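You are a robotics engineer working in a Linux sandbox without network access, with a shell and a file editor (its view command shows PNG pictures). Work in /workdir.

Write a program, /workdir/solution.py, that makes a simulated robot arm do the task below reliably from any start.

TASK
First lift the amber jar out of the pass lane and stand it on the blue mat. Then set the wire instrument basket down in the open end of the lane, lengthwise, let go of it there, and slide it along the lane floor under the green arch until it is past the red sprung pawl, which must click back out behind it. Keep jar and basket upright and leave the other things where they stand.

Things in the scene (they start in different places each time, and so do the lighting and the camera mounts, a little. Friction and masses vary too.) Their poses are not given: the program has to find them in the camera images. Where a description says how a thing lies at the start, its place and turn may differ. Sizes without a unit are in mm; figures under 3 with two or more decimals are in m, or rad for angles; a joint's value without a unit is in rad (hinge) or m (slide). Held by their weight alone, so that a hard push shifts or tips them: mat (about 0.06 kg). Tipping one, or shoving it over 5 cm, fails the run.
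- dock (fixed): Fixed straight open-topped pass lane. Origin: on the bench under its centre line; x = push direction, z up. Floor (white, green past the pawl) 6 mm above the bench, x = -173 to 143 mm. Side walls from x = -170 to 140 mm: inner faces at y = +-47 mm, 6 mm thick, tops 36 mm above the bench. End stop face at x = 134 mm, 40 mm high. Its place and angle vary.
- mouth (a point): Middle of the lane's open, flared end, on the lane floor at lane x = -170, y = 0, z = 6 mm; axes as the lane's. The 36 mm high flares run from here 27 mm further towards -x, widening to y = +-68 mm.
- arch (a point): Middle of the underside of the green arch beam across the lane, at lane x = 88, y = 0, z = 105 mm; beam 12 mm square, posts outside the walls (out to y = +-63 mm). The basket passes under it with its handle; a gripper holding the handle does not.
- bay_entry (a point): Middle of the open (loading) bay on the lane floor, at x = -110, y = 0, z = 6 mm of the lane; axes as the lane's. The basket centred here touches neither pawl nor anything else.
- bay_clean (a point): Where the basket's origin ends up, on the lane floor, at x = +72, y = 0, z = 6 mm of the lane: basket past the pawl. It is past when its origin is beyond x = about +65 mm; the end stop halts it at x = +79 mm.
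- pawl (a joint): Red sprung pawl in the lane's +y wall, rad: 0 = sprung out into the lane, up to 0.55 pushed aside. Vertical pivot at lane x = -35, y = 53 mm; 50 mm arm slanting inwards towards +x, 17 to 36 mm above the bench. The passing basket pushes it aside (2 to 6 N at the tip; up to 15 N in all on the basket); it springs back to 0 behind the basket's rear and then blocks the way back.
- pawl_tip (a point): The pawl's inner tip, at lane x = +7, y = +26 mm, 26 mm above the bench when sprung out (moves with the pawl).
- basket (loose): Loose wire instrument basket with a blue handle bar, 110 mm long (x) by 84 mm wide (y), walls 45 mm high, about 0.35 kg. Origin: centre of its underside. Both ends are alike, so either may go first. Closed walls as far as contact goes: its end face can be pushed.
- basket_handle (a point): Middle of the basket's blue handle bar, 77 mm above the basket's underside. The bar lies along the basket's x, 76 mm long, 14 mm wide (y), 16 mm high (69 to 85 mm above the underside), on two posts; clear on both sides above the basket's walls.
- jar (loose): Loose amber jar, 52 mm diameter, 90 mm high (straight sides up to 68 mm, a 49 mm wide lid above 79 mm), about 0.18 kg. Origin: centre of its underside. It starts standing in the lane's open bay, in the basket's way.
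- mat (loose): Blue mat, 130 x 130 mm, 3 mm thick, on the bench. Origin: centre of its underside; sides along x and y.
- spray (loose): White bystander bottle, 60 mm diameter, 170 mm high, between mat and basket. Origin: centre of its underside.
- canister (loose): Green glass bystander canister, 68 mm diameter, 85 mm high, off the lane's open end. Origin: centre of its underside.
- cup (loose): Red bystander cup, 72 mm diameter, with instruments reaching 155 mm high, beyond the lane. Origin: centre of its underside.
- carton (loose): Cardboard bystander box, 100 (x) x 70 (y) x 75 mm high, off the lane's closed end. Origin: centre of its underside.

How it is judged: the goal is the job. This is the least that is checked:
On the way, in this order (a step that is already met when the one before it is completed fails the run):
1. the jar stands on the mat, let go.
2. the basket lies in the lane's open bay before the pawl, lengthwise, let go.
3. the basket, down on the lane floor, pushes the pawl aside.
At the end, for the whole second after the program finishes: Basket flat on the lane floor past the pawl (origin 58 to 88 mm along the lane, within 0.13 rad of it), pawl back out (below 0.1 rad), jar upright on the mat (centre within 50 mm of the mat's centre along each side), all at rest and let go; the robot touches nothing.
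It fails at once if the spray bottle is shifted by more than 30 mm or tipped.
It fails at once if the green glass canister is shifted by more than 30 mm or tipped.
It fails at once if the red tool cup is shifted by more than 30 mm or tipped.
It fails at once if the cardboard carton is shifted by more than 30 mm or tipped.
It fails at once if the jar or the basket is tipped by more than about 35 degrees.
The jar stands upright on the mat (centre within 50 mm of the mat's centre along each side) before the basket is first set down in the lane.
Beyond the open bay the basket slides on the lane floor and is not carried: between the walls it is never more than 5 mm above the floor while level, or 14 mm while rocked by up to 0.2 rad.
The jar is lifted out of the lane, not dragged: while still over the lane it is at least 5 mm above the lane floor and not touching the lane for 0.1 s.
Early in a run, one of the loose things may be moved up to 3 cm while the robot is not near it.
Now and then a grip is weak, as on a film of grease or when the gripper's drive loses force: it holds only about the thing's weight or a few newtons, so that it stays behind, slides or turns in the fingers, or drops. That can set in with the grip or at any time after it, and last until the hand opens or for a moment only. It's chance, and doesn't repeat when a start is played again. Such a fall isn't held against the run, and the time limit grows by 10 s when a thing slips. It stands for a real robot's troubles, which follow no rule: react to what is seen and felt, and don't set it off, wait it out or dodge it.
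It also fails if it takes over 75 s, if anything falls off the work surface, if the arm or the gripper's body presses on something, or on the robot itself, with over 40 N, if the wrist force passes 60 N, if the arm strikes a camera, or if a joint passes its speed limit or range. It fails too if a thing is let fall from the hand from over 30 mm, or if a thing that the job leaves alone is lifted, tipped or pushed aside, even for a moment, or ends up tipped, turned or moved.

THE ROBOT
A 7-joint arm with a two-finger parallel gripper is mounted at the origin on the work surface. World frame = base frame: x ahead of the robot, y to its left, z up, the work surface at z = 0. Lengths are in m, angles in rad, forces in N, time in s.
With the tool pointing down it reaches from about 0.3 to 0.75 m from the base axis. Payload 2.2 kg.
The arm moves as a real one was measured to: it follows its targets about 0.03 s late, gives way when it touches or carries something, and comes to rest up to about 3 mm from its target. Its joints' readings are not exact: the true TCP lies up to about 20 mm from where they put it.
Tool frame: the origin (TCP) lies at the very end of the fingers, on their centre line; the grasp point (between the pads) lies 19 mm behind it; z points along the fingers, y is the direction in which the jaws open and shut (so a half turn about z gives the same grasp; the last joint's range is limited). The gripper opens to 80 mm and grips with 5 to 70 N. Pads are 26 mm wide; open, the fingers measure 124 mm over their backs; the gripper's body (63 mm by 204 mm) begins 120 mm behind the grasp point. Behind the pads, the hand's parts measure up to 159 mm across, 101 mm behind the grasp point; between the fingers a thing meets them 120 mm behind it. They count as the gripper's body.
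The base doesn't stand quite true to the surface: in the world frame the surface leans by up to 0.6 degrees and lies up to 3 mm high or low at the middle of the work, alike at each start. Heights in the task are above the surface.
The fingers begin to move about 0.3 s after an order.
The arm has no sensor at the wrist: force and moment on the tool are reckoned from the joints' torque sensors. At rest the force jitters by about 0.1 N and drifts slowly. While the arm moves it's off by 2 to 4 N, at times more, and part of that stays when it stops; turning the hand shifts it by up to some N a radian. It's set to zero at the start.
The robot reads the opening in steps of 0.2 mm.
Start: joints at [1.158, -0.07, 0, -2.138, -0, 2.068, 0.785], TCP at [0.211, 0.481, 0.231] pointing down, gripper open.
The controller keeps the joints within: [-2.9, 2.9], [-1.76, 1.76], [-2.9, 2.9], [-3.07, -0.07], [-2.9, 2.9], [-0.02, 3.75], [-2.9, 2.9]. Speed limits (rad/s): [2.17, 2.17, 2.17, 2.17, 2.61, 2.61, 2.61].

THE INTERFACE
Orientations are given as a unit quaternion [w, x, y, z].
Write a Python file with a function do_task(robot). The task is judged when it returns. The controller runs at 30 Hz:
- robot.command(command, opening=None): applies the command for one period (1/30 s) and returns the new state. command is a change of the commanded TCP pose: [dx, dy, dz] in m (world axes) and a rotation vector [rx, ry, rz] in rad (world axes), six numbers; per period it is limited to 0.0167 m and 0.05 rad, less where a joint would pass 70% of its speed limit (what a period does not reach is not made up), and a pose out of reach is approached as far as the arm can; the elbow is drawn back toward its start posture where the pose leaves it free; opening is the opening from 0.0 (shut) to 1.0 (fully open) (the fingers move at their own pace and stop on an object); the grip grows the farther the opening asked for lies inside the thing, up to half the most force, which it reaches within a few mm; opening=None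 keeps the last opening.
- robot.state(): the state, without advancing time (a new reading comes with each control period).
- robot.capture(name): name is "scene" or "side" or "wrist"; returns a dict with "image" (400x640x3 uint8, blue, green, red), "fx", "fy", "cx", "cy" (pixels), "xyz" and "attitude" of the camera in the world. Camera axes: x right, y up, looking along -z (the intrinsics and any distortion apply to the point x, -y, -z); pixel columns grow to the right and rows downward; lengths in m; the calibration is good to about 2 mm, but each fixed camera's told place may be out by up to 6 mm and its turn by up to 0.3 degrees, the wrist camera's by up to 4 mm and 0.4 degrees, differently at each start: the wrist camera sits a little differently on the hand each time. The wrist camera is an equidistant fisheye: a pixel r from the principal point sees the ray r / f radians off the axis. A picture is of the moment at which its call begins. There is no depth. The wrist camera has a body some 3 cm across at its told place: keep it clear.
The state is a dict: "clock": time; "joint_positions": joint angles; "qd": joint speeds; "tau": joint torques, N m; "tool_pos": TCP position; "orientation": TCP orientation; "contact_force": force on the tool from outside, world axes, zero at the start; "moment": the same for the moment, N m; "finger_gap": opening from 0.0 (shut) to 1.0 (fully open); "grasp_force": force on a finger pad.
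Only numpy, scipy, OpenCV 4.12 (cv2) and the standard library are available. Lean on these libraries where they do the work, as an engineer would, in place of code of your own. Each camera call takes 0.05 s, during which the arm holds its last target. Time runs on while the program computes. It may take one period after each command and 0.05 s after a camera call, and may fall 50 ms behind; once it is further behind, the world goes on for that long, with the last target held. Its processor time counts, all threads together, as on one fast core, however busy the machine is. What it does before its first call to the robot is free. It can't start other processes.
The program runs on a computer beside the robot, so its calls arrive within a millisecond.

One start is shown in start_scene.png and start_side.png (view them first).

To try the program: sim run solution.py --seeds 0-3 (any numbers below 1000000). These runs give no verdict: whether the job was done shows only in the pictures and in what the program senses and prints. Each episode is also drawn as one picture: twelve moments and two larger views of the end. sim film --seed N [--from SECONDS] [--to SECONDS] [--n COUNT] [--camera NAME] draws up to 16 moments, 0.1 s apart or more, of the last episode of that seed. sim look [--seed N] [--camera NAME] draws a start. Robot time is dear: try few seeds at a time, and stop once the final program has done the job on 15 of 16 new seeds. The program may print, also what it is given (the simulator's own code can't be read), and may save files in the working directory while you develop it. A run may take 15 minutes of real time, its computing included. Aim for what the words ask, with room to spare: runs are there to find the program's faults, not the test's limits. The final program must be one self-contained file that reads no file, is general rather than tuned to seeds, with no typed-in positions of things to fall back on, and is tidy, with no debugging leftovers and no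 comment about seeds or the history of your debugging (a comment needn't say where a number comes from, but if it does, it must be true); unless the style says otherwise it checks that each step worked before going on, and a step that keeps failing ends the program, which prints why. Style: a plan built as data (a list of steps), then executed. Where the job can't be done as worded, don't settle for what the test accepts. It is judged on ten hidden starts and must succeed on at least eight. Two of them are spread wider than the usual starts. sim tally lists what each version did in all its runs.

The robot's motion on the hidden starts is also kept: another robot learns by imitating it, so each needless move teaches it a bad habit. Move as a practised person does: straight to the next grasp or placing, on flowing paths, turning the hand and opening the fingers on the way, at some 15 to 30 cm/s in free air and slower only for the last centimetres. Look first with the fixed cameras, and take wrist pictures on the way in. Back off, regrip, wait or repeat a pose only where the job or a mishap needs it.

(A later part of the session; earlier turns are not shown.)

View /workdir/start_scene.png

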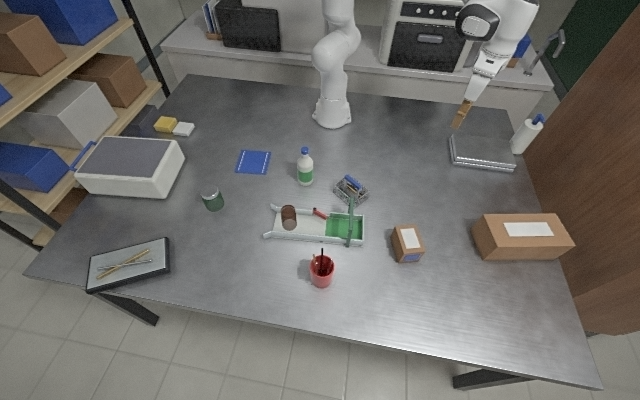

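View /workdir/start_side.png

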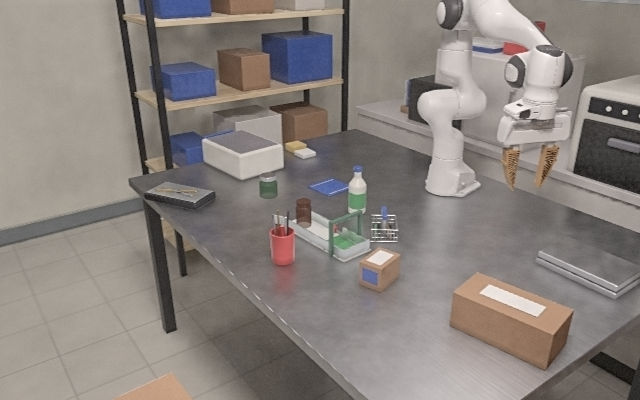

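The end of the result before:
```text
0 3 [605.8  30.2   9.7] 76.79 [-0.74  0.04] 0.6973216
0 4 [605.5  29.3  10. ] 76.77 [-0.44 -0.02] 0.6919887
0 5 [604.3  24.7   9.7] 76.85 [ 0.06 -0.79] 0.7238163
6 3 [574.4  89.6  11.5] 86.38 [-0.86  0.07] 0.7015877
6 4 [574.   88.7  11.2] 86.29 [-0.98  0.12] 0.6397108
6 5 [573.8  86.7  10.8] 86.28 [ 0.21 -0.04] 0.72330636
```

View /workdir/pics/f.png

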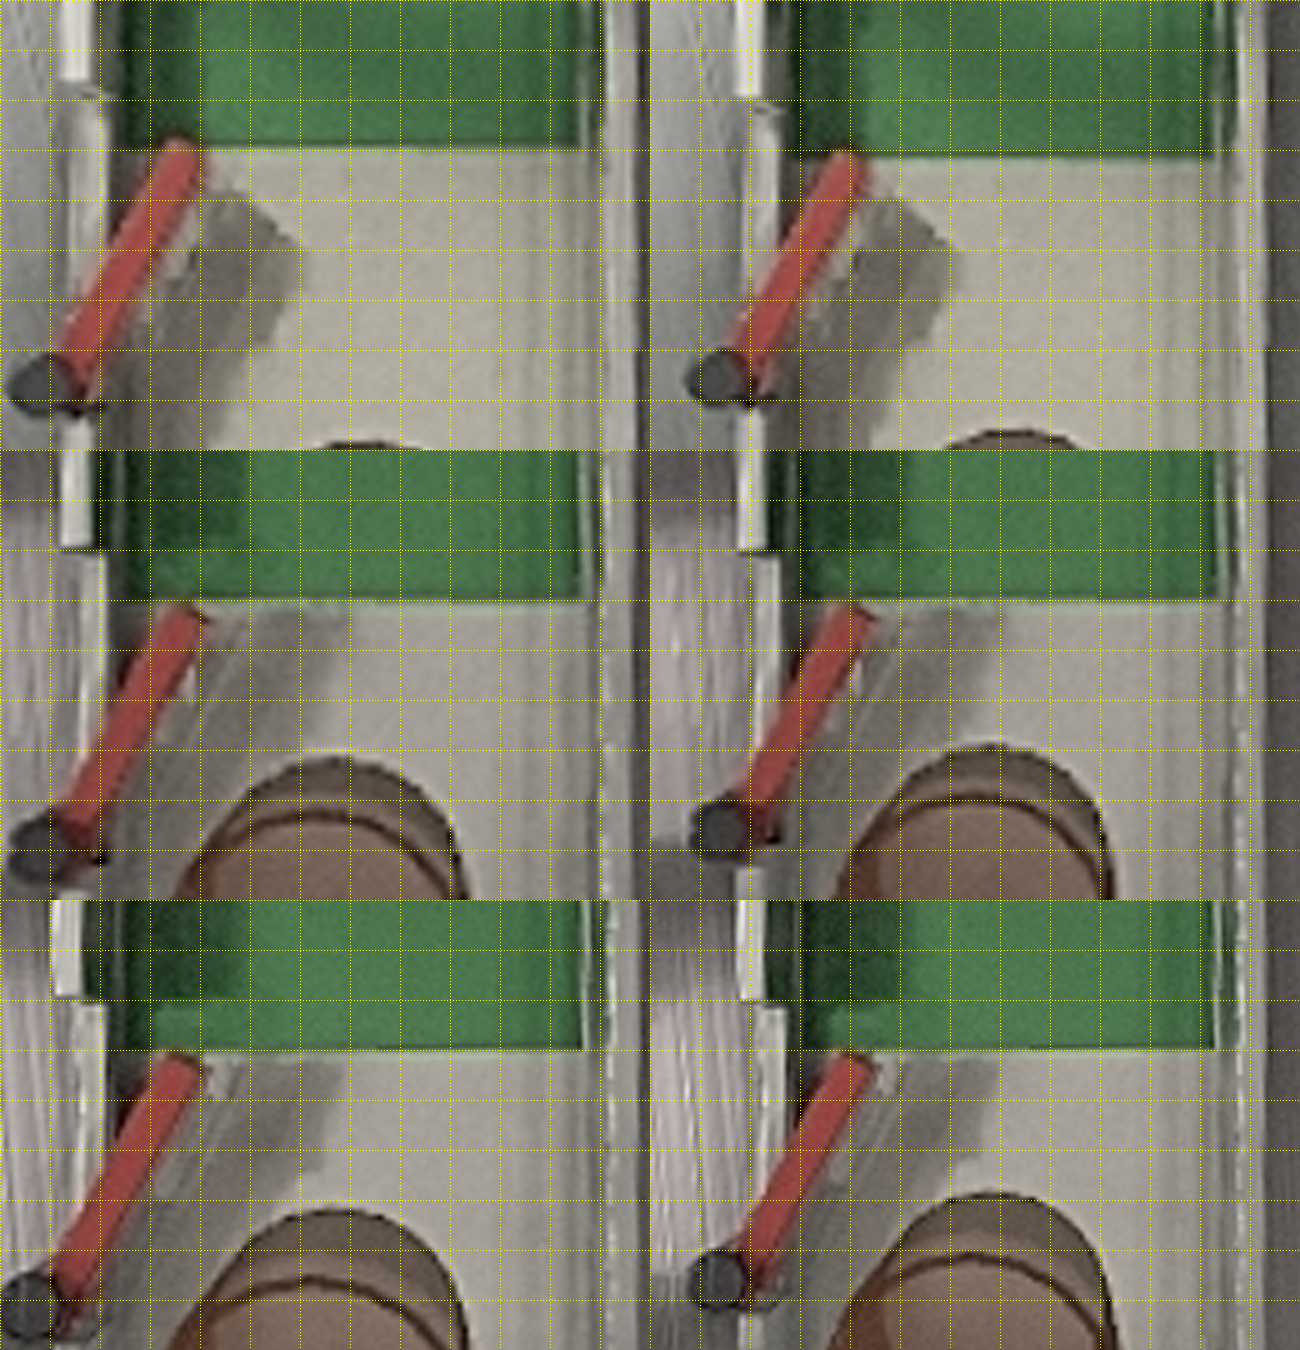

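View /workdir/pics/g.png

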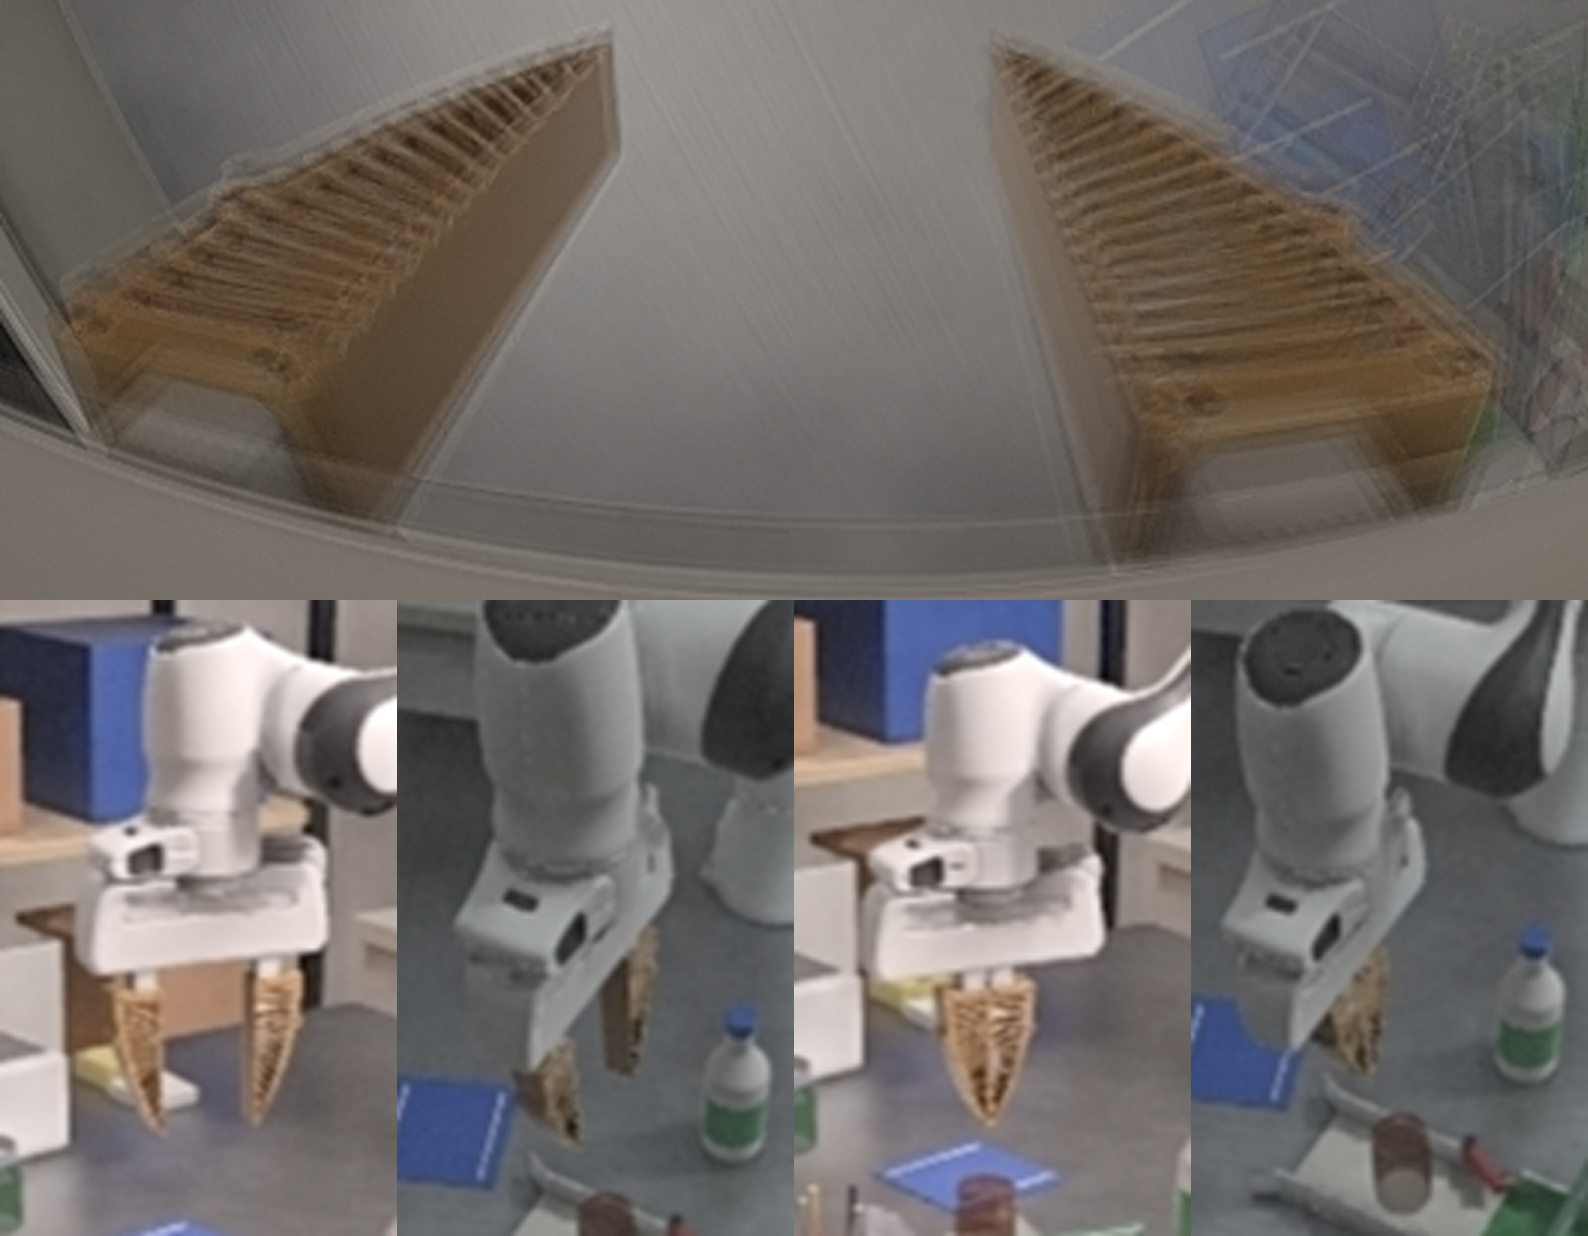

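```bash
cd /workdir; python3 - <<'E'
s=open('dev/vis.py').read()
head=s[:s.index("# ------------------------------------------------------- what things look like")]
head=head.replace("from scipy.ndimage import gaussian_filter1d\n","from scipy import ndimage\nfrom scipy.spatial import ConvexHull\n")
head=head.replace("BENCH_GRID = np.mgrid[0.16:0.92:0.008, -0.56:0.56:0.008, 0:1].T[0]\n","")
body='''# ------------------------------------------------------- what things look like

BLUE, GREEN, RED, TAN, GREY = range(5)   # GREY edges are steps in brightness, either way round


def solid(vertices, colour, spacing):
    """Samples along the edges of a convex solid given in mm.

    A row holds the point, the normals of the two faces that meet there, and the colour.
    """
    hull = ConvexHull(vertices)
    normals = hull.equations[:, :3]
    rows = []
    for face, neighbours in enumerate(hull.neighbors):
        for other in neighbours[neighbours > face]:
            if normals[face] @ normals[other] < 0.9999:
                a, b = hull.points[np.intersect1d(hull.simplices[face], hull.simplices[other])]
                count = round(np.linalg.norm(b - a) / spacing)
                rows += [[*(a + (b - a) * (k + 0.5) / count) * MM, *normals[face], *normals[other], colour]
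                         for k in range(count)]
    return np.array(rows)


def prism(corners, heights, colour, spacing=6.0):
    return solid([(x, y, z) for x, y in corners for z in heights], colour, spacing)


def box(xs, ys, heights, colour, spacing=6.0):
    return prism(product(xs, ys), heights, colour, spacing)


def cylinder(radius, heights, colour, spacing=6.0):
    angles = np.linspace(0, 2 * np.pi, round(2 * np.pi * radius / spacing), endpoint=False)
    return prism(radius * np.c_[np.cos(angles), np.sin(angles)], heights, colour, spacing)


def finger(side,a=11.7,k=.045,w=(1,16,26,33,39.5)):
    """One finger of the open hand in the tool frame, from its thickness at some distances behind the tip."""
    sections = zip((0,30,60,90,120),w)
    return solid([(x * (a + k * back), side * (40 + y), -back)
                  for back, thickness in sections for x in (-1, 1) for y in (0, thickness)], TAN, 3)


@dataclass(frozen=True)
class Model:
    edges: np.ndarray       # edge samples of its parts, the most striking part first
    centre: np.ndarray      # middle of that part
    symmetry: float = 0.0   # turn after which it looks the same; 0 if it is round
    screens: tuple = ()     # boxes (low corner, high corner) of its own that hide edges

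    def only(self, rows):
        return Model(self.edges[rows], self.centre, self.symmetry, self.screens)

    def coloured(self):
        return self.only(self.edges[:, -1] != GREY)


FINGERS = Model(np.vstack([finger(1), finger(-1)]), np.zeros(3))
PAWL = Model(prism([(-29.6, 46.4), (6.8, 25.4), (9.8, 30.6), (-26.6, 51.6)], (17, 36), RED, 4), mm(-10, 38, 26))
LANE = Model(np.vstack([box((10, 133), (-46, 46), (5.9, 6), GREEN),
                        box((82, 94), (-63, 63), (105, 117), GREEN),
                        box((82, 94), (-63, 63), (105, 117), GREY, 4),
                        box((-170, 140), (-53, -47), (35.9, 36), GREY),
                        box((-170, -43), (47, 53), (35.9, 36), GREY),
                        box((20, 140), (47, 53), (35.9, 36), GREY),
                        box((-173, -172.9), (-40, 40), (5.9, 6), GREY),
                        PAWL.edges]),
             mm(72, 0, 6), 2 * np.pi,
             ((mm(-170, -52.5, 0), mm(140, -47.5, 35)), (mm(20, 47.5, 0), mm(140, 52.5, 35)),
              (mm(134, -53, 0), mm(140, 53, 40)), (mm(83, -62, 106), mm(93, 62, 116))))
MODELS = {
    "cup": Model(cylinder(36, (0, 95), RED), mm(0, 0, 50)),
    "carton": Model(box((-50, 50), (-35, 35), (0, 75), TAN, 8), mm(0, 0, 40), np.pi),
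    "mat": Model(box((-65, 65), (-65, 65), (0, 3), BLUE, 8), mm(0, 0, 3), np.pi / 2),
    "lane": LANE,
    "spray": Model(np.vstack([cylinder(30, (20, 75), GREEN, 8), cylinder(15, (152, 170), BLUE, 3)]), mm(0, 0, 25)),
    "canister": Model(cylinder(34, (0, 60), GREEN), mm(0, 0, 15)),
    "jar": Model(cylinder(25.5, (0, 89), RED, 4), mm(0, 0, 50)),
    "basket": Model(box((-38, 38), (-7, 7), (69, 85), BLUE, 3), mm(0, 0, 77), np.pi),
}


# --------------------------------------------------------------------- vision

BENCH_GRID = np.mgrid[0.16:0.92:0.008, -0.56:0.56:0.008, 0:1].T[0]   # the bench in front of the robot
MIN_CONTRAST = 6.0   # grey levels


class View:
    """One picture: its camera, and how blue, green, red, tan and bright each pixel is."""

    def __init__(self, shot, fisheye=False):
        told = Pose.from_quat(shot["xyz"], shot["attitude"])
        self.pose = Pose(told.pos, told.rot * [1, -1, -1])
        self.focal = np.float32([shot["fx"], shot["fy"]])
        self.principal = np.float32([shot["cx"], shot["cy"]])
        self.fisheye = fisheye
        image = np.float32(shot["image"])
        self.clear = np.ones(image.shape[:2], np.uint8)
        pixels = self.project(BENCH_GRID[::3, ::3])
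        bench = cv2.remap(image, pixels, None, cv2.INTER_NEAREST)[self.sees(pixels)] + 1
        tints = np.median(bench / bench.mean(1, keepdims=True), axis=0)
        b, g, r = (channel / tint for channel, tint in zip(cv2.split(image), tints))
        self.colours = np.maximum([b - np.maximum(g, r), g - np.maximum(b, r), r - np.maximum(b, g),
                                   (r - b) / 2, (b + g + r) / 6], 0)

    def project(self, points):
        p = np.float32(self.pose.local(points))
        if self.fisheye:
            off_axis = np.hypot(p[..., 0], p[..., 1]) + 1e-12
            scale = np.arctan2(off_axis, p[..., 2]) / off_axis
        else:
            scale = 1 / p[..., 2]
        return self.principal + self.focal * p[..., :2] * scale[..., None]

    def read(self, pixels, colour):
        """Strength of colour[i] at pixels[:, i]."""
        values = np.zeros(pixels.shape[:2], np.float32)
        for c in np.unique(colour):
            values[:, colour == c] = cv2.remap(self.colours[c], np.float32(pixels[:, colour == c]), None,
                                               cv2.INTER_LINEAR, borderMode=cv2.BORDER_REPLICATE)
        return values

    def sees(self, pixels):
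        return ndimage.map_coordinates(self.clear, [pixels[..., 1], pixels[..., 0]], order=0) > 0

    def hide(self, points):
        """Leave out what lies behind a convex solid."""
        hull = cv2.convexHull(np.int32(self.project(points)))
        cv2.fillConvexPoly(self.clear, hull, 0)
        cv2.polylines(self.clear, [hull], True, 0, 7)

    def outline(self, model, pose):
        """World points on the model's outline, their outward directions in the picture, their colours."""
        points, face_a, face_b, colour = np.split(model.edges, [3, 6, 9], axis=1)
        sight = pose.local(self.pose.pos) - points
        keep = ((sight * face_a).sum(1) > 0) != ((sight * face_b).sum(1) > 0)
        for low, high in model.screens:
            t0, t1 = (low - points) / (sight + 1e-12), (high - points) / (sight + 1e-12)
            keep &= np.minimum(t0, t1).max(1).clip(0) > np.maximum(t0, t1).min(1)
        outward = unit(np.cross(np.cross(face_a[keep], face_b[keep]), sight[keep]))
        outward *= np.sign((outward * (face_a + face_b)[keep]).sum(1, keepdims=True))
        world = pose.world(points[keep])
        normals = unit(self.project(pose.world(points[keep] + MM * outward)) - self.project(world))
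        return world, normals, colour[keep, 0].astype(int)


def match(model, pose, views, offsets=np.zeros((1, 3))):
    """How well (0 to 1) the outline of the coloured parts lies on colour edges, for each offset of the pose."""
    total, count = np.zeros(len(offsets)), np.full(len(offsets), 8.0)
    for view in views:
        points, normals, colour = view.outline(model.coloured(), pose)
        pixels = view.project(points + offsets[:, None])
        step = normals * (4.0 if view.fisheye else 2.0)
        inner, outer = view.read(pixels - step, colour), view.read(pixels + step, colour)
        seen = view.sees(pixels)
        total += (seen * np.maximum(inner - outer, 0) / (inner + MIN_CONTRAST)).sum(1)
        count += seen.sum(1)
    return total / count


def square(reach, pitch):
    ticks = np.arange(-round(reach / pitch), round(reach / pitch) + 1) * pitch
    return np.array(list(product(ticks, ticks, [0.0])))


def search(model, guess, views, offsets, turns=(0.0,)):
    """The best match, and its pose, among some offsets and turns of a guess."""
    results = []
    for angle in turns:
        rot = turn(angle * UP) @ guess.rot
        pose = Pose(guess.world(model.centre) - rot @ model.centre, rot)
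        scores = match(model, pose, views, offsets)
        results.append((scores.max(), pose.shifted(offsets[scores.argmax()])))
    return max(results, key=lambda result: result[0])


def refine(model, guess, views, spread):
    """Pull the outline onto the nearest edges in the pictures by reweighted least squares.

    spread is how far the guess may be out: three lengths and three angles, in its own axes.
    """
    change, pose = np.zeros(6), guess
    for part, reach in ((model.coloured(), 6), (model.coloured(), 4), (model, 3), (model, 2), (model, 2)):
        rows, errors = [], []
        for view in views:
            points, normals, colour = view.outline(part, pose)
            pixels = view.project(points)
            along = np.arange(-reach - 1, reach + 1.1, 0.25) * (1.0 if view.fisheye else 0.7)
            profiles = view.read(pixels + along[:, None, None] * normals, colour)
            fall = ndimage.gaussian_filter1d(profiles, 3, axis=0, order=1, mode="nearest") / (along[0] - along[1])
            fall = np.where(colour == GREY, np.abs(fall), fall)
            error = along[fall.argmax(0)]
            found = (fall.max(0) > MIN_CONTRAST / 4) & view.sees(pixels + error[:, None] * normals)
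            moved = view.project(points + MM * guess.rot.T[:, None])
            slope = ((moved - pixels) * normals).sum(2).T / MM
            rows.append(np.c_[slope, np.cross((points - pose.pos) @ guess.rot, slope)][found] * spread)
            errors.append(error[found])
        rows = np.vstack(rows)
        target = np.concatenate(errors) + rows @ change
        for scale in (reach / 2, reach / 3, reach / 4):
            weighted = rows.T / (1 + ((target - rows @ change) / scale) ** 2)
            change = np.linalg.solve(weighted @ rows + np.eye(6), weighted @ target)
        pose = guess @ Pose((change * spread)[:3], turn((change * spread)[3:]))
    return pose


def find(model, views, allowed):
    """Search the allowed cells of the bench grid for a thing; returns the match and the pose."""
    cells = BENCH_GRID + model.centre[2] * UP
    strength = cv2.blur(views[0].colours[int(model.edges[0, -1])], (3, 3))
    strength = cv2.remap(strength, views[0].project(cells), None, cv2.INTER_LINEAR)
    patches = strength > np.maximum(MIN_CONTRAST, 0.4 * ndimage.maximum_filter(strength, 7))
    labels, count = ndimage.label(ndimage.binary_dilation(ndimage.binary_fill_holes(patches)) & allowed)
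    turns = np.arange(0, model.symmetry or 0.1, np.pi / 12)
    sparse = model.only(slice(None, None, 2))
    results = [(0.0, None)]
    for label in range(1, count + 1):
        spots = cells[labels == label]
        middle = spots.mean(0)
        results.append(search(sparse, Pose.level(middle - model.centre), views, spots - middle, turns))
    _, pose = max(results, key=lambda result: result[0])
    if pose is None:
        return 0.0, None
    pose = refine(model, pose, views, np.array([0.02, 0.02, 0.001, 0, 0, 0.2]))
    find.dbg=np.round(sorted([r[0] for r in results])[::-1][:2],2),count,(labels>0).sum()
    return match(model, pose, views)[0], pose
'''
open('dev/vis.py','w').write(head+body)
E
cat > dev/t1.py <<'E'
import sys,pickle,time; sys.path.insert(0,'dev')
from vis import *
np.set_printoptions(suppress=True,legacy='1.25',linewidth=200)
def draw(im,view,model,pose,z,o=(0,0)):
    p,n,c=view.outline(model,pose)
    for u in view.project(p): cv2.circle(im,tuple((((u-o+.5)*z-.5)*16).astype(int).tolist()),16,(0,255,255),-1,cv2.LINE_AA,4)
if __name__=='__main__':
  ims=[]
  for k in range(8):
    d=pickle.load(open(f'data/start_{k}.pkl','rb'))
    t=time.process_time(); V=[View(d['scene']),View(d['side'])]; print('view',time.process_time()-t)
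    A=cv2.resize(d['scene']['image'][125:305,180:460],None,fx=3.5,fy=3.5,interpolation=cv2.INTER_CUBIC)
    B=cv2.resize(d['side']['image'][135:315,210:490],None,fx=3.5,fy=3.5,interpolation=cv2.INTER_CUBIC)
    al=np.ones(BENCH_GRID.shape[:2],bool)
    for n,m in MODELS.items():
        t=time.process_time(); s,p=find(m,V,al)
        if n not in('mat','jar'): al&=np.linalg.norm((BENCH_GRID-p.world(m.centre))[...,:2],axis=2)>dict(carton=.085,lane=.08).get(n,.055)
        print(k,n,round(s,2),find.dbg,(p.pos*1000).round(),round(np.degrees(p.yaw),1),[match(m,p,[v]).round(2)[0] for v in V],'%.3f'%(time.process_time()-t))
        draw(A,V[0],m,p,3.5,(180,125));draw(B,V[1],m,p,3.5,(210,135))
    ims.append(np.hstack([A,B]))
  cv2.imwrite('pics/f.png',np.vstack([ims[i] for i in (0,4,6)]))
E
export OPENBLAS_NUM_THREADS=1; python3 dev/t1.py
cat > dev/t4.py <<'E'
from t1 import *
from scipy.optimize import minimize
D=[]
for k in range(8):
    d=pickle.load(open(f'data/start_{k}.pkl','rb')); st=d['state']; D.append((View(d['wrist'],True),Pose.from_quat(st['tool_pos'],st['orientation']),d['wrist']['image']))
for s in (0,6):
    o,l=pickle.load(open(f'data/fly_{s}.pkl','rb'))
    for i in (0,3):
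        st=o[i]['state']; D.append((View(o[i]['wrist'],True),Pose.from_quat(st['tool_pos'],st['orientation']),o[i]['wrist']['image']))
def M(x):
    m=Model(np.vstack([finger(s,x[0],x[1]/100,x[2:]) for s in (1,-1)]),np.zeros(3)); return m.only(m.edges[:,2]>-.1)
def sharp(v,m,p):
    P,n,c=v.outline(m,p); u=v.project(P)[None]
    a,b=v.read(u-n*1.5,c),v.read(u+n*1.5,c); return np.tanh((a-b)/15).mean()
x=np.array([11.7,4.5,1,16,26,33,39.5])
for it in range(5):
    m=M(x); P=[refine(m,search(m,T,[v],square(.004,.002))[1],[v],np.array([.003]*3+[.003]*3)) for v,T,_ in D]
    E=np.array([np.r_[(T.inverse()@p).pos*1000,np.degrees(Rotation.from_matrix((T.inverse()@p).rot).as_rotvec())] for p,(v,T,_) in zip(P,D)])
    mu=E[:8].mean(0); print(x.round(2),mu.round(2))
    Q=[p@Pose(-mu[:3]*MM*(it<2),turn(-np.radians(mu[3:]))) for p in P]
    if it<4: x=minimize(lambda x:(lambda m:-sum(sharp(d[0],m,p) for d,p in zip(D,Q)))(M(x)),x,method='Nelder-Mead',options=dict(maxfev=250,initial_simplex=np.vstack([x,x+np.eye(7)]))).x
print(E.round(2),[round(match(m,p,[d[0]])[0],2) for p,d in zip(P,D)])
print(np.array([(p.local(v.pose.pos)-T.local(v.pose.pos))*1000 for p,(v,T,_) in zip(P,D)]).round(1))
F=[]
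for k in (0,1,4):
    A=cv2.resize(D[k][2][200:400,30:560],None,fx=3,fy=3,interpolation=cv2.INTER_CUBIC); draw(A,D[k][0],Model(np.vstack([finger(s,x[0],x[1]/100,x[2:]) for s in (1,-1)]),0),P[k],3,(30,200)); F.append(A)
cv2.imwrite('pics/g.png',np.vstack(F))
E
python3 dev/t4.py
```

View /workdir/pics/g.png

```text
view 0.03045348200000003
0 cup 0.63 (array([0.59, 0.35]), 7, 809) [758.  16.  -1.] 4.3 [0.59, 0.62] 0.015
0 carton 0.4 (array([0.39, 0.27]), 8, 694) [656. 341.   0.] 153.4 [0.3, 0.44] 0.074
0 mat 0.58 (array([0.54, 0.08]), 3, 461) [ 434. -270.   -1.] 6.0 [0.59, 0.5] 0.025
0 lane 0.44 (array([0.42, 0.1 ]), 3, 399) [589.  24.  -2.] 75.7 [0.34, 0.52] 0.139
0 spray 0.58 (array([0.53, 0.17]), 3, 167) [390.  27.   1.] 1.4 [0.49, 0.62] 0.009
0 canister 0.31 (array([0.35, 0.13]), 5, 94) [ 550. -432.   -0.] 0.1 [0.2, 0.38] 0.008
0 jar 0.34 (array([0.33, 0.25]), 11, 484) [576. -50.   0.] 0.3 [0.32, 0.33] 0.015
0 basket 0.68 (array([0.64, 0.28]), 3, 396) [485. 216.  -1.] 91.7 [0.63, 0.66] 0.043
view 0.019787077999999902
1 cup 0.69 (array([0.64, 0.35]), 8, 578) [802.  72.   0.] -0.3 [0.65, 0.66] 0.014
1 carton 0.46 (array([0.42, 0.22]), 11, 440) [624. 402.   0.] 148.1 [0.4, 0.46] 0.074
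1 mat 0.56 (array([0.52, 0.06]), 3, 439) [ 477. -310.    1.] -6.3 [0.62, 0.44] 0.026
1 lane 0.39 (array([0.38, 0.11]), 3, 448) [620. -28.   1.] 101.2 [0.4, 0.36] 0.152
1 spray 0.59 (array([0.56, 0.2 ]), 3, 192) [432.  26.   1.] -1.9 [0.51, 0.62] 0.009
1 canister 0.38 (array([0.38, 0.14]), 8, 126) [ 620. -405.   -0.] 1.6 [0.26, 0.46] 0.009
1 jar 0.49 (array([0.45, 0.19]), 12, 246) [ 637. -122.    0.] 1.1 [0.44, 0.5] 0.014
1 basket 0.66 (array([0.6 , 0.38]), 4, 381) [502. 237.   1.] 139.5 [0.61, 0.64] 0.046
view 0.008553483000000028
2 cup 0.62 (array([0.58, 0.28]), 6, 639) [740.  97.  -1.] 3.5 [0.58, 0.6] 0.014
2 carton 0.39 (array([0.36, 0.27]), 5, 535) [616. 386.   0.] 28.0 [0.2, 0.53] 0.056
2 mat 0.59 (array([0.53, 0.1 ]), 3, 454) [379. 239.  -3.] -2.5 [0.53, 0.59] 0.025
2 lane 0.43 (array([0.39, 0.14]), 3, 393) [607. 115.  -2.] 88.0 [0.4, 0.44] 0.139
2 spray 0.56 (array([0.51, 0.15]), 4, 153) [440.  45.  -0.] 0.7 [0.53, 0.54] 0.010
2 canister 0.29 (array([0.3, 0.1]), 4, 88) [ 626. -373.    0.] 2.9 [0.25, 0.3] 0.008
2 jar 0.47 (array([0.45, 0.22]), 11, 278) [599.  56.  -0.] -1.5 [0.36, 0.53] 0.014
2 basket 0.52 (array([0.52, 0.31]), 3, 396) [ 484. -256.   -1.] 84.4 [0.67, 0.32] 0.044
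view 0.00784709299999986
3 cup 0.72 (array([0.65, 0.31]), 10, 617) [780.  66.   1.] 10.6 [0.69, 0.67] 0.015
3 carton 0.43 (array([0.38, 0.27]), 10, 515) [584. 396.   0.] 149.9 [0.41, 0.4] 0.071
3 mat 0.54 (array([0.49, 0.08]), 3, 454) [ 445. -161.    2.] 6.5 [0.62, 0.39] 0.025
3 lane 0.43 (array([0.41, 0.12]), 6, 512) [667. -63.   3.] 89.9 [0.4, 0.43] 0.204
3 spray 0.65 (array([0.61, 0.16]), 6, 265) [374.  34.   1.] -3.9 [0.58, 0.65] 0.011
3 canister 0.3 (array([0.28, 0.13]), 7, 197) [ 568. -391.   -1.] -1.7 [0.29, 0.27] 0.010
3 jar 0.57 (array([0.51, 0.18]), 12, 260) [ 667. -193.    0.] -3.2 [0.61, 0.47] 0.014
3 basket 0.71 (array([0.68, 0.4 ]), 4, 394) [398. 291.   1.] 126.2 [0.69, 0.66] 0.046
view 0.00815495300000002
4 cup 0.59 (array([0.54, 0.22]), 8, 580) [806.  90.  -0.] 2.1 [0.56, 0.56] 0.013
4 carton 0.33 (array([0.29, 0.23]), 8, 493) [645. 309.   1.] 20.8 [0.24, 0.37] 0.062
4 mat 0.55 (array([0.52, 0.09]), 3, 445) [475. 152.   0.] 14.0 [0.58, 0.46] 0.025
4 lane 0.38 (array([0.39, 0.11]), 3, 356) [633. -39.  -3.] 76.2 [0.3, 0.45] 0.131
4 spray 0.44 (array([0.4 , 0.16]), 3, 136) [422.   2.   0.] 0.2 [0.36, 0.48] 0.009
4 canister 0.26 (array([0.33, 0.07]), 2, 92) [ 617. -346.   -0.] -0.7 [0.19, 0.3] 0.007
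4 jar 0.4 (array([0.34, 0.2 ]), 11, 252) [ 617. -115.    1.] -1.6 [0.37, 0.4] 0.013
4 basket 0.58 (array([0.55, 0.24]), 3, 382) [ 370. -273.   -1.] 145.1 [0.58, 0.52] 0.042
view 0.007842312999999823
5 cup 0.68 (array([0.62, 0.33]), 7, 505) [750. 130.  -1.] -0.5 [0.63, 0.66] 0.013
5 carton 0.51 (array([0.47, 0.18]), 10, 460) [658. 344.  -2.] 149.7 [0.45, 0.5] 0.069
5 mat 0.63 (array([0.58, 0.1 ]), 3, 465) [308. 308.  -2.] 11.0 [0.6, 0.6] 0.025
5 lane 0.45 (array([0.43, 0.23]), 6, 456) [545. 111.  -0.] 93.6 [0.43, 0.44] 0.191
5 spray 0.62 (array([0.57, 0.18]), 9, 201) [420. -23.  -0.] -1.2 [0.55, 0.62] 0.012
5 canister 0.26 (array([0.32, 0.13]), 8, 128) [ 643. -409.   -0.] 2.9 [0.17, 0.32] 0.010
5 jar 0.49 (array([0.45, 0.18]), 11, 169) [539. -24.   1.] 5.1 [0.42, 0.52] 0.013
5 basket 0.64 (array([0.6, 0.3]), 5, 396) [ 472. -362.   -2.] 144.8 [0.65, 0.57] 0.050
view 0.008284702999999727
6 cup 0.63 (array([0.58, 0.28]), 7, 471) [776.  97.  -1.] -11.6 [0.6, 0.59] 0.013
6 carton 0.4 (array([0.37, 0.19]), 10, 361) [599. 357.  -2.] 160.6 [0.33, 0.43] 0.062
6 mat 0.64 (array([0.59, 0.1 ]), 3, 438) [ 526. -296.   -0.] 9.7 [0.62, 0.6] 0.025
6 lane 0.32 (array([0.32, 0.15]), 3, 373) [564.  82.  -2.] 85.3 [0.3, 0.33] 0.130
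6 spray 0.49 (array([0.45, 0.15]), 2, 125) [438.  23.  -0.] 4.8 [0.4, 0.53] 0.008
6 canister 0.24 (array([0.32, 0.09]), 2, 69) [ 612. -428.    1.] -3.6 [0.16, 0.29] 0.007
6 jar 0.47 (array([0.43, 0.1 ]), 7, 173) [552.  34.  -0.] -4.9 [0.43, 0.47] 0.011
6 basket 0.64 (array([0.59, 0.31]), 4, 381) [413. 154.  -2.] 116.7 [0.58, 0.64] 0.044
view 0.007682621999999917
7 cup 0.68 (array([0.62, 0.31]), 9, 667) [768.  28.   1.] 4.6 [0.64, 0.64] 0.014
7 carton 0.46 (array([0.41, 0.25]), 10, 521) [624. 329.   1.] -6.5 [0.43, 0.45] 0.071
7 mat 0.66 (array([0.62, 0.07]), 3, 466) [410. 288.   1.] -0.3 [0.63, 0.62] 0.025
7 lane 0.39 (array([0.38, 0.17]), 4, 458) [545.  16.   2.] 81.2 [0.38, 0.38] 0.165
7 spray 0.59 (array([0.53, 0.23]), 4, 220) [428.  51.   1.] 2.0 [0.56, 0.56] 0.010
7 canister 0.41 (array([0.37, 0.14]), 6, 155) [ 594. -355.    0.] 3.5 [0.28, 0.49] 0.009
7 jar 0.46 (array([0.4 , 0.24]), 13, 316) [524. -74.   2.] -4.8 [0.43, 0.44] 0.014
7 basket 0.69 (array([0.64, 0.35]), 3, 393) [ 484. -295.    2.] 157.9 [0.68, 0.62] 0.044
[11.7  4.5  1.  16.  26.  33.  39.5] [ 1.46  0.99 -4.14  0.09  0.13 -0.05]
[11.2   0.79  8.5  15.34 32.34 38.75 36.12] [ 0.57  0.93 -3.29  0.01 -0.03  0.08]
[11.23  0.81  8.25 15.89 32.32 38.33 38.01] [ 0.6   0.92 -3.3   0.   -0.01  0.07]
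[11.24  0.11  8.54 16.24 32.76 38.56 38.18] [ 0.53  0.99 -2.7   0.08 -0.05  0.12]
[11.23  0.04  8.4  17.01 32.77 38.59 39.06] [ 0.53  0.99 -2.46  0.08 -0.04  0.13]
[[-1.17  2.16 -3.45  0.24 -0.    0.08]
 [-0.66 -1.77 -3.29  0.05 -0.05  0.01]
 [-2.07  1.32 -1.19 -0.09 -0.04  0.18]
 [ 1.08  1.05 -3.15  0.18 -0.05  0.17]
 [ 1.8   1.06  0.62  0.13 -0.05  0.06]
 [ 3.97  1.93 -1.49  0.04  0.02  0.38]
 [ 0.67  2.15 -5.47  0.14 -0.08  0.01]
 [ 0.59  0.05 -2.24 -0.01 -0.06  0.1 ]
 [-1.3   2.14 -2.27  0.3  -0.04  0.14]
 [-1.2   2.06 -2.41  0.29 -0.04  0.11]
 [ 0.68  2.19 -5.51  0.09 -0.07  0.02]
 [ 0.66  2.17 -5.33  0.06 -0.06 -0.05]] [0.61, 0.54, 0.64, 0.65, 0.51, 0.6, 0.57, 0.62, 0.58, 0.64, 0.56, 0.58]
[[ 1.2 -3.   3.4]
 [ 0.5  1.6  3.2]
 [ 2.  -1.2  1.2]
 [-1.2 -1.8  3.1]
 [-1.9 -1.5 -0.7]
 [-3.8 -2.5  1.5]
 [-0.9 -2.6  5.3]
 [-0.7 -0.1  2.2]
 [ 1.2 -3.3  2.2]
 [ 1.1 -3.1  2.3]
 [-0.9 -2.5  5.4]
 [-0.9 -2.3  5.2]]
```

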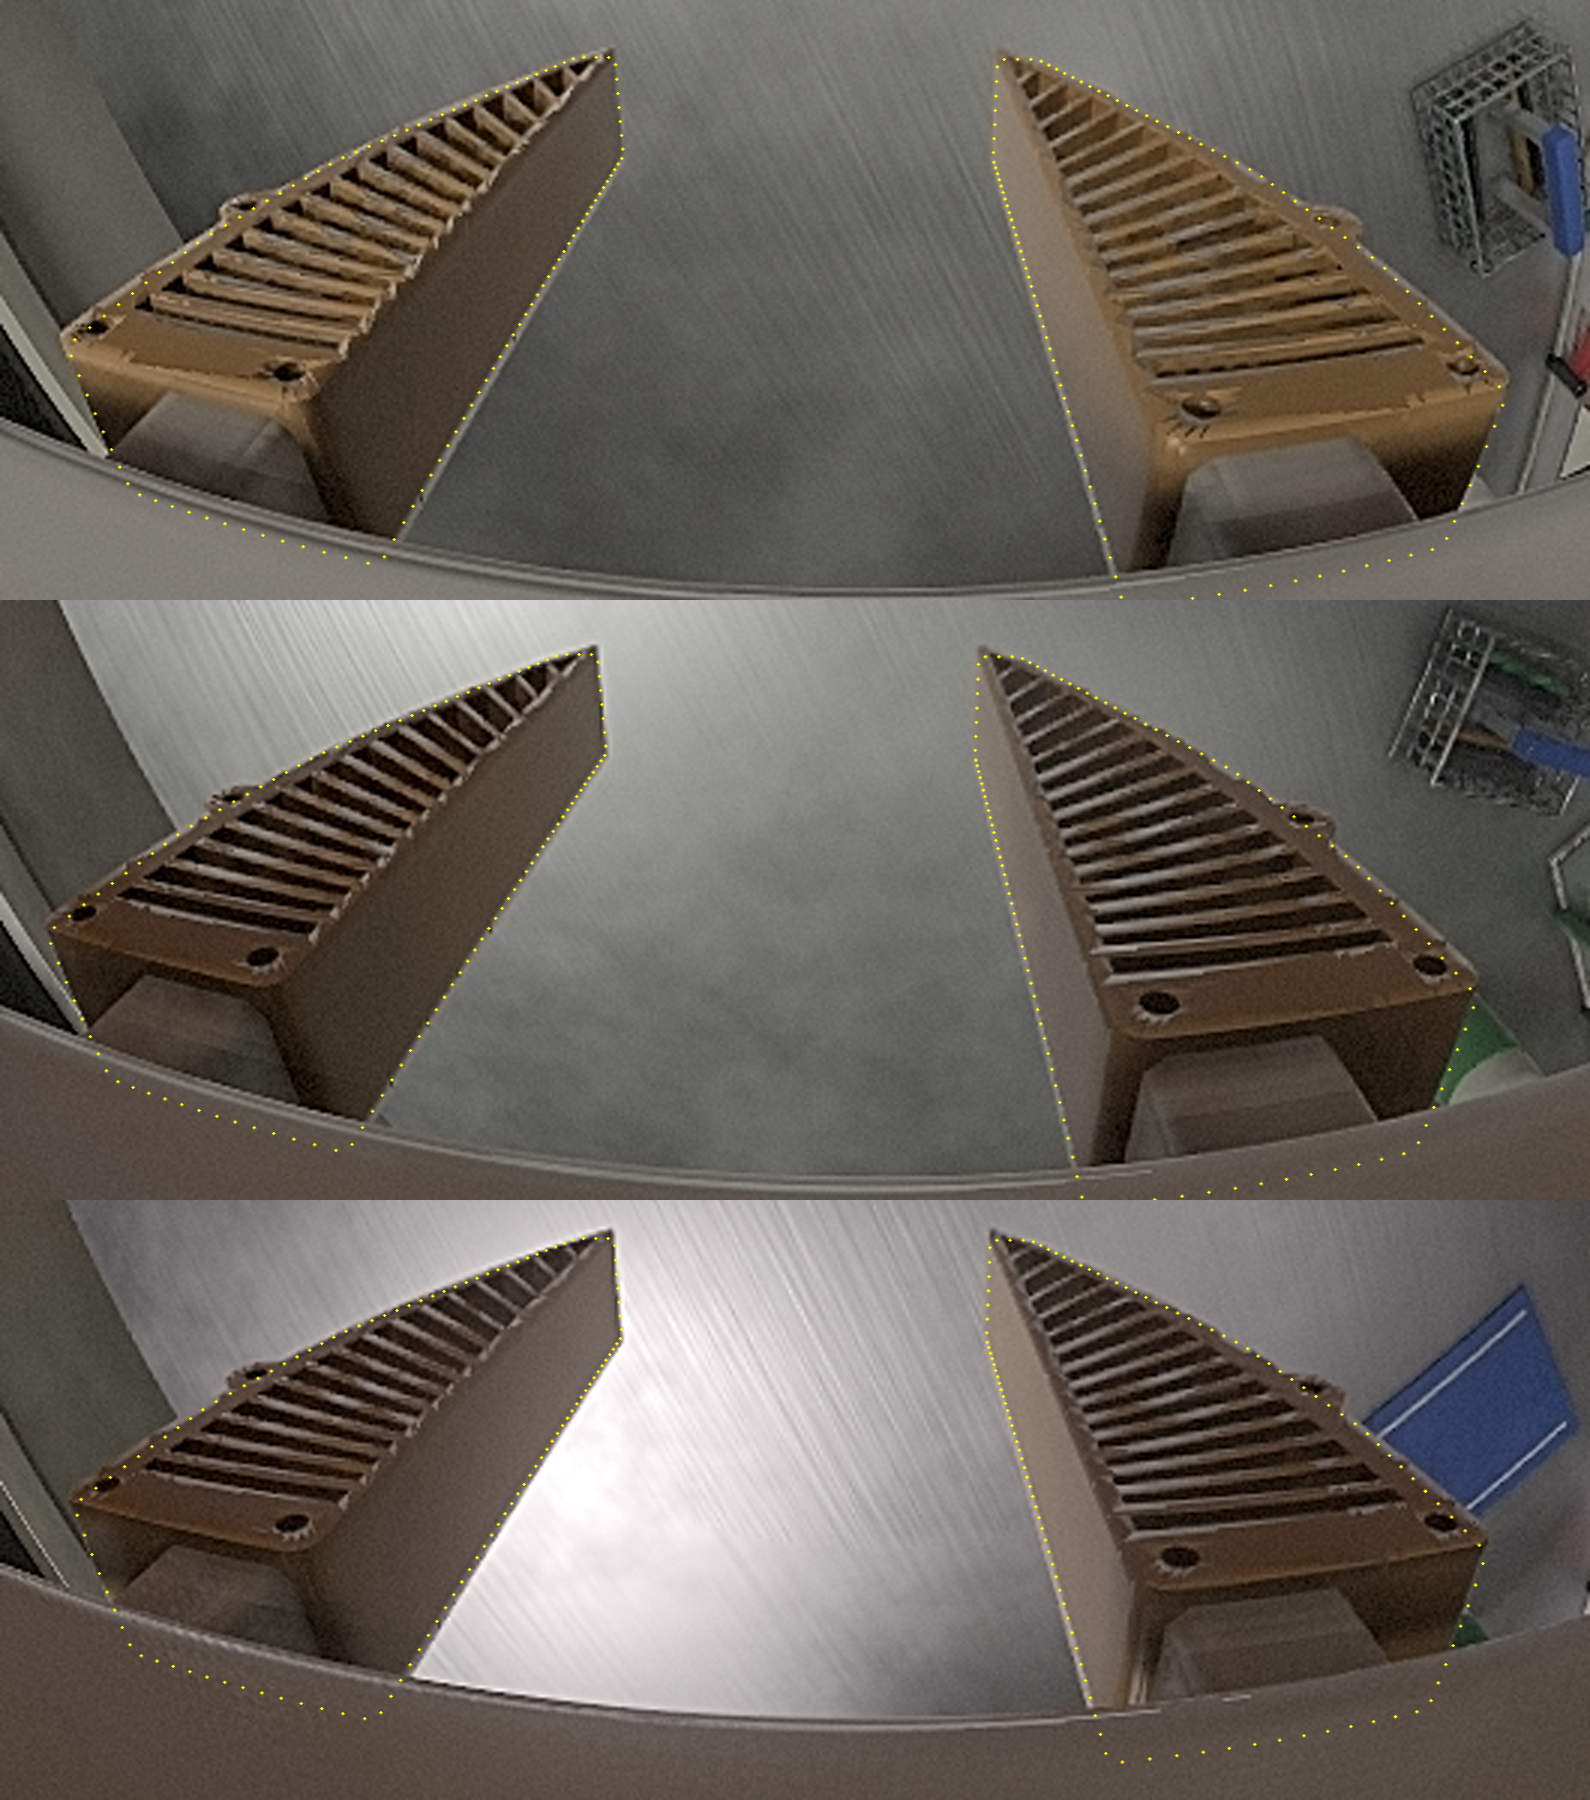

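```bash
cd /workdir; export OPENBLAS_NUM_THREADS=1; python3 - <<'E'
s=open('dev/t4.py').read()
s=s[:s.index("def M(x)")]+'''
def fing(side,x,col):
    return solid([(s*x[0], side*(40+x[1]+y), -back) for back,t in zip((x[2],20,45,80,120),(1,*x[3:])) for s in(-1,1) for y in (0,t)],col,2)
def M(x):
    m=Model(np.vstack([fing(s,x,c) for s in (1,-1) for c in (TAN,)]),np.zeros(3)); return m
for v,T,_ in D: v.clear[335:]=0
def sharp(v,m,p):
    P,n,c=v.outline(m,p); u=v.project(P)[None]; k=v.sees(u); t=0
    for w in (1,2,3):
        a,b=v.read(u-n*w,c),v.read(u+n*w,c); t+=np.tanh((a-b)/20)[k].mean()
    return t
x=np.array([12.5,0,0,12,22,32,39.5])
for it in range(7):
    m=M(x); P=[refine(m,search(m,T,[v],square(.004,.002))[1],[v],np.array([.003]*3+[.003]*3)) for v,T,_ in D]
    E=np.array([np.r_[(T.inverse()@p).pos*1000,np.degrees(Rotation.from_matrix((T.inverse()@p).rot).as_rotvec())] for p,(v,T,_) in zip(P,D)])
    mu=E[:8].mean(0); print(x.round(2),mu.round(2))
    Q=[p@Pose(-mu[:3]*MM*[1,0,1]*(it<4),turn(-np.radians(mu[3:]))) for p in P]
    if it<6: x=minimize(lambda x:(lambda m:-sum(sharp(d[0],m,p) for d,p in zip(D,Q)))(M(x)),x,method='Nelder-Mead',options=dict(maxfev=300,initial_simplex=np.vstack([x,x+np.eye(7)]))).x
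print(E.round(2),[round(match(m,p,[d[0]])[0],2) for p,d in zip(P,D)])
print(np.array([(p.local(v.pose.pos)-T.local(v.pose.pos))*1000 for p,(v,T,_) in zip(P,D)]).round(1))
'''
open('dev/t4.py','w').write(s)
E
python3 dev/t4.py
cat > dev/t5.py <<'E'
from t1 import *
for s in (0,6):
    d=pickle.load(open(f'data/start_{s}.pkl','rb')); V=[View(d['scene']),View(d['side'])]; W={}
    al=np.ones(BENCH_GRID.shape[:2],bool)
    for n,m in MODELS.items():
        _,p=find(m,V,al); W[n]=p
        if n not in('mat','jar'): al&=np.linalg.norm((BENCH_GRID-p.world(m.centre))[...,:2],axis=2)>dict(carton=.085,lane=.08).get(n,.055)
    o,l=pickle.load(open(f'data/fly_{s}.pkl','rb'))
    for n,I in dict(lane=(2,3,4,5),jar=(3,4,5),basket=(0,1,2),mat=(6,),spray=(3,4,5),cup=(3,4,5)).items():
      for i in I:
        t=time.process_time(); v=View(o[i]['wrist'],True); m=MODELS[n]
        sc,p=search(m.only(slice(None,None,2)),W[n],[v],square(.036,.006),(-.07,0,.07) if m.symmetry else (0,))
        p=refine(m,p,[v],np.array([.02,.02,.01,.005,.005,.1]))
        print(s,n,i,round(sc,2),match(m,p,[v]).round(2),((p.pos-W[n].pos*[1,1,0])*1000).round(1),np.degrees(p.yaw).round(2),np.degrees(p.rot[:2,2]).round(2),'%.3f'%(time.process_time()-t))
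E
python3 dev/t5.py
python3 - <<'E'
import pickle,numpy as np
o,l=pickle.load(open('data/fly_0.pkl','rb'))
for p,op,s in l:
    if op==0: print(round(s['clock'],2),round(s['finger_gap']*80,1),end=' | ')
E
```

```text
[12.5  0.   0.  12.  22.  32.  39.5] [ 1.66  0.93 -2.5   0.1  -0.08 -0.03]
[12.48  1.04 -1.82  7.74 24.65 34.42 40.33] [ 0.11  0.63 -0.59  0.05  0.09 -0.03]
[12.44  1.05 -1.87  8.07 24.81 34.64 40.5 ] [ 0.06  0.62 -0.43  0.05  0.12 -0.02]
[12.44  1.05 -1.88  8.1  24.81 34.64 40.5 ] [ 0.06  0.62 -0.44  0.05  0.11 -0.02]
[12.44  1.04 -1.81  8.53 24.85 34.63 40.52] [ 0.07  0.63 -0.44  0.05  0.12 -0.02]
[12.48  1.03 -2.47  9.96 24.65 34.5  40.29] [ 0.08  0.6  -0.75  0.06  0.07 -0.03]
[12.5   1.01 -2.48 10.32 24.73 34.6  40.2 ] [ 0.09  0.6  -0.91  0.06  0.07 -0.03]
[[-1.6   1.74 -1.91  0.22  0.14 -0.07]
 [-1.17 -2.36 -1.15  0.11  0.05 -0.21]
 [-2.41  1.09  0.18 -0.16  0.09  0.03]
 [ 0.66  0.69 -2.24  0.12  0.01  0.03]
 [ 1.3   0.56  2.58  0.13  0.09 -0.11]
 [ 3.45  1.48  0.8   0.04  0.12  0.25]
 [ 0.15  1.68 -3.56  0.16  0.05 -0.17]
 [ 0.35 -0.06 -1.98 -0.09  0.03  0.  ]
 [-1.62  1.82 -1.38  0.2   0.19  0.  ]
 [-1.57  1.65 -1.29  0.28  0.13 -0.08]
 [ 0.16  1.76 -3.38  0.12  0.09 -0.12]
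 [ 0.26  1.7  -3.49  0.05  0.12 -0.22]] [0.63, 0.56, 0.67, 0.67, 0.52, 0.63, 0.58, 0.64, 0.58, 0.66, 0.58, 0.6]
[[ 2.  -2.4  2. ]
 [ 1.3  2.3  1.2]
 [ 2.7 -0.6 -0. ]
 [-0.6 -1.1  2.2]
 [-1.1 -0.8 -2.5]
 [-3.  -1.9 -0.7]
 [-0.  -2.   3.6]
 [-0.3  0.4  2. ]
 [ 2.2 -2.5  1.6]
 [ 2.  -2.4  1.4]
 [ 0.1 -2.   3.5]
 [ 0.  -1.6  3.6]]
0 lane 2 0.18 [0.2] [ 42.5 -10.  -16.2] 77.89 [-0.06  0.05] 0.017
0 lane 3 0.4 [0.54] [16.6  6.9  9.9] 76.76 [-0.33  0.14] 0.013
0 lane 4 0.46 [0.55] [16.3  5.9 10.5] 76.66 [-0.03 -0.1 ] 0.013
0 lane 5 0.5 [0.57] [16.4  5.4 10.6] 76.67 [0.01 0.02] 0.013
0 jar 3 0.44 [0.57] [15.1  7.5  6.9] 0.55 [-0.18  0.03] 0.006
0 jar 4 0.41 [0.57] [15.   6.9 10.5] -1.53 [-0.3   0.01] 0.006
0 jar 5 0.42 [0.58] [14.1  6.   3.4] 0.27 [0.   0.01] 0.006
0 basket 0 0.65 [0.79] [14.   6.9 -5.5] 92.22 [ 0.05 -0.01] 0.007
0 basket 1 0.58 [0.78] [14.4  5.7 -2.6] 92.44 [0.07 0.  ] 0.008
0 basket 2 0.69 [0.78] [ 12.5   4.6 -11.2] 92.57 [ 0.08 -0.01] 0.007
0 mat 6 0.54 [0.75] [32.3 14.1  9.3] 7.09 [-0.05  0.04] 0.007
0 spray 3 0.45 [0.54] [11.9  6.2  1.4] 4.52 [-0.18 -0.01] 0.006
0 spray 4 0.46 [0.54] [12.2  5.5  3.7] 5.72 [-0.12  0.01] 0.006
0 spray 5 0.46 [0.53] [12.7  5.6  3.7] 5.28 [-0.13  0.  ] 0.006
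0 cup 3 0.62 [0.72] [28.5  9.3 -4.3] 5.52 [-0.01  0.02] 0.006
0 cup 4 0.56 [0.7] [27.   8.2  2.4] 5.24 [-0.03  0.02] 0.006
0 cup 5 0.62 [0.69] [28.   9.8  1.6] 2.24 [ 0.   -0.04] 0.006
6 lane 2 0.36 [0.4] [ 8.5 10.3 12.9] 86.35 [-0.02 -0.36] 0.013
6 lane 3 0.37 [0.48] [10.2  7.7 11.2] 86.39 [-0.46  0.01] 0.014
6 lane 4 0.34 [0.48] [ 7.5  6.9 12.9] 88.05 [ 0.05 -0.17] 0.013
6 lane 5 0.51 [0.6] [ 9.   5.4 12.3] 84.72 [-0.03 -0.03] 0.014
6 jar 3 0.5 [0.65] [15.7  8.1  9.4] -5.78 [-0.27  0.14] 0.006
6 jar 4 0.42 [0.64] [15.4  7.5 12.2] -3.8 [-0.35  0.15] 0.006
6 jar 5 0.35 [0.67] [14.5  7.6  4.1] -4.6 [ 0. -0.] 0.005
6 basket 0 0.64 [0.76] [ 8.9  3.8 -7.8] 117.45 [0.08 0.04] 0.007
6 basket 1 0.61 [0.75] [ 8.9  3.3 -3.4] 116.97 [0.12 0.07] 0.007
6 basket 2 0.65 [0.75] [  6.9   0.8 -14.4] 116.9 [0.09 0.03] 0.007
6 mat 6 0.44 [0.62] [-5.6 -7.1 10.5] 9.9 [-0.03  0.06] 0.007
6 spray 3 0.33 [0.32] [ -5.8  -4.8 -20.3] 4.08 [ 0.   -0.04] 0.006
6 spray 4 0.19 [0.25] [12.1  4.1  8.4] 4.07 [ 0.06 -0.21] 0.006
6 spray 5 0.26 [0.38] [12.5  3.6  7.8] 6.76 [-0.15  0.14] 0.006
6 cup 3 0.65 [0.72] [25.6  9.7 -1.9] -13.61 [ 0.   -0.01] 0.006
6 cup 4 0.58 [0.7] [23.5  9.1  4.9] -13.13 [ 0.01 -0.01] 0.006
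6 cup 5 0.58 [0.72] [24.5 12.1  4.4] -16.84 [0.01 0.01] 0.006
8.32 80.0 | 8.35 80.0 | 8.38 80.0 | 8.42 80.0 | 8.45 80.0 | 8.48 80.0 | 8.52 80.0 | 8.55 80.0 | 8.58 80.0 | 8.62 78.9 | 8.65 76.6 | 8.68 73.8 | 8.72 70.8 | 8.75 67.6 | 8.78 64.4 | 8.82 61.0 | 8.85 57.9 | 8.88 54.5 | 8.92 51.3 | 8.95 47.9 | 8.98 44.5 | 9.02 41.3 | 9.05 37.9 | 9.08 34.6 | 9.12 31.4 | 9.15 28.0 | 9.18 24.6 | 9.22 21.4 | 9.25 18.0 | 9.28 14.8 | 9.32 11.5 | 9.35 8.1 | 9.38 4.9 | 9.42 2.4 | 9.45 1.1 | 9.48 0.6 | 9.52 0.4 | 9.55 0.4 | 9.58 0.4 | 9.62 0.4 | 9.65 0.4 |
```

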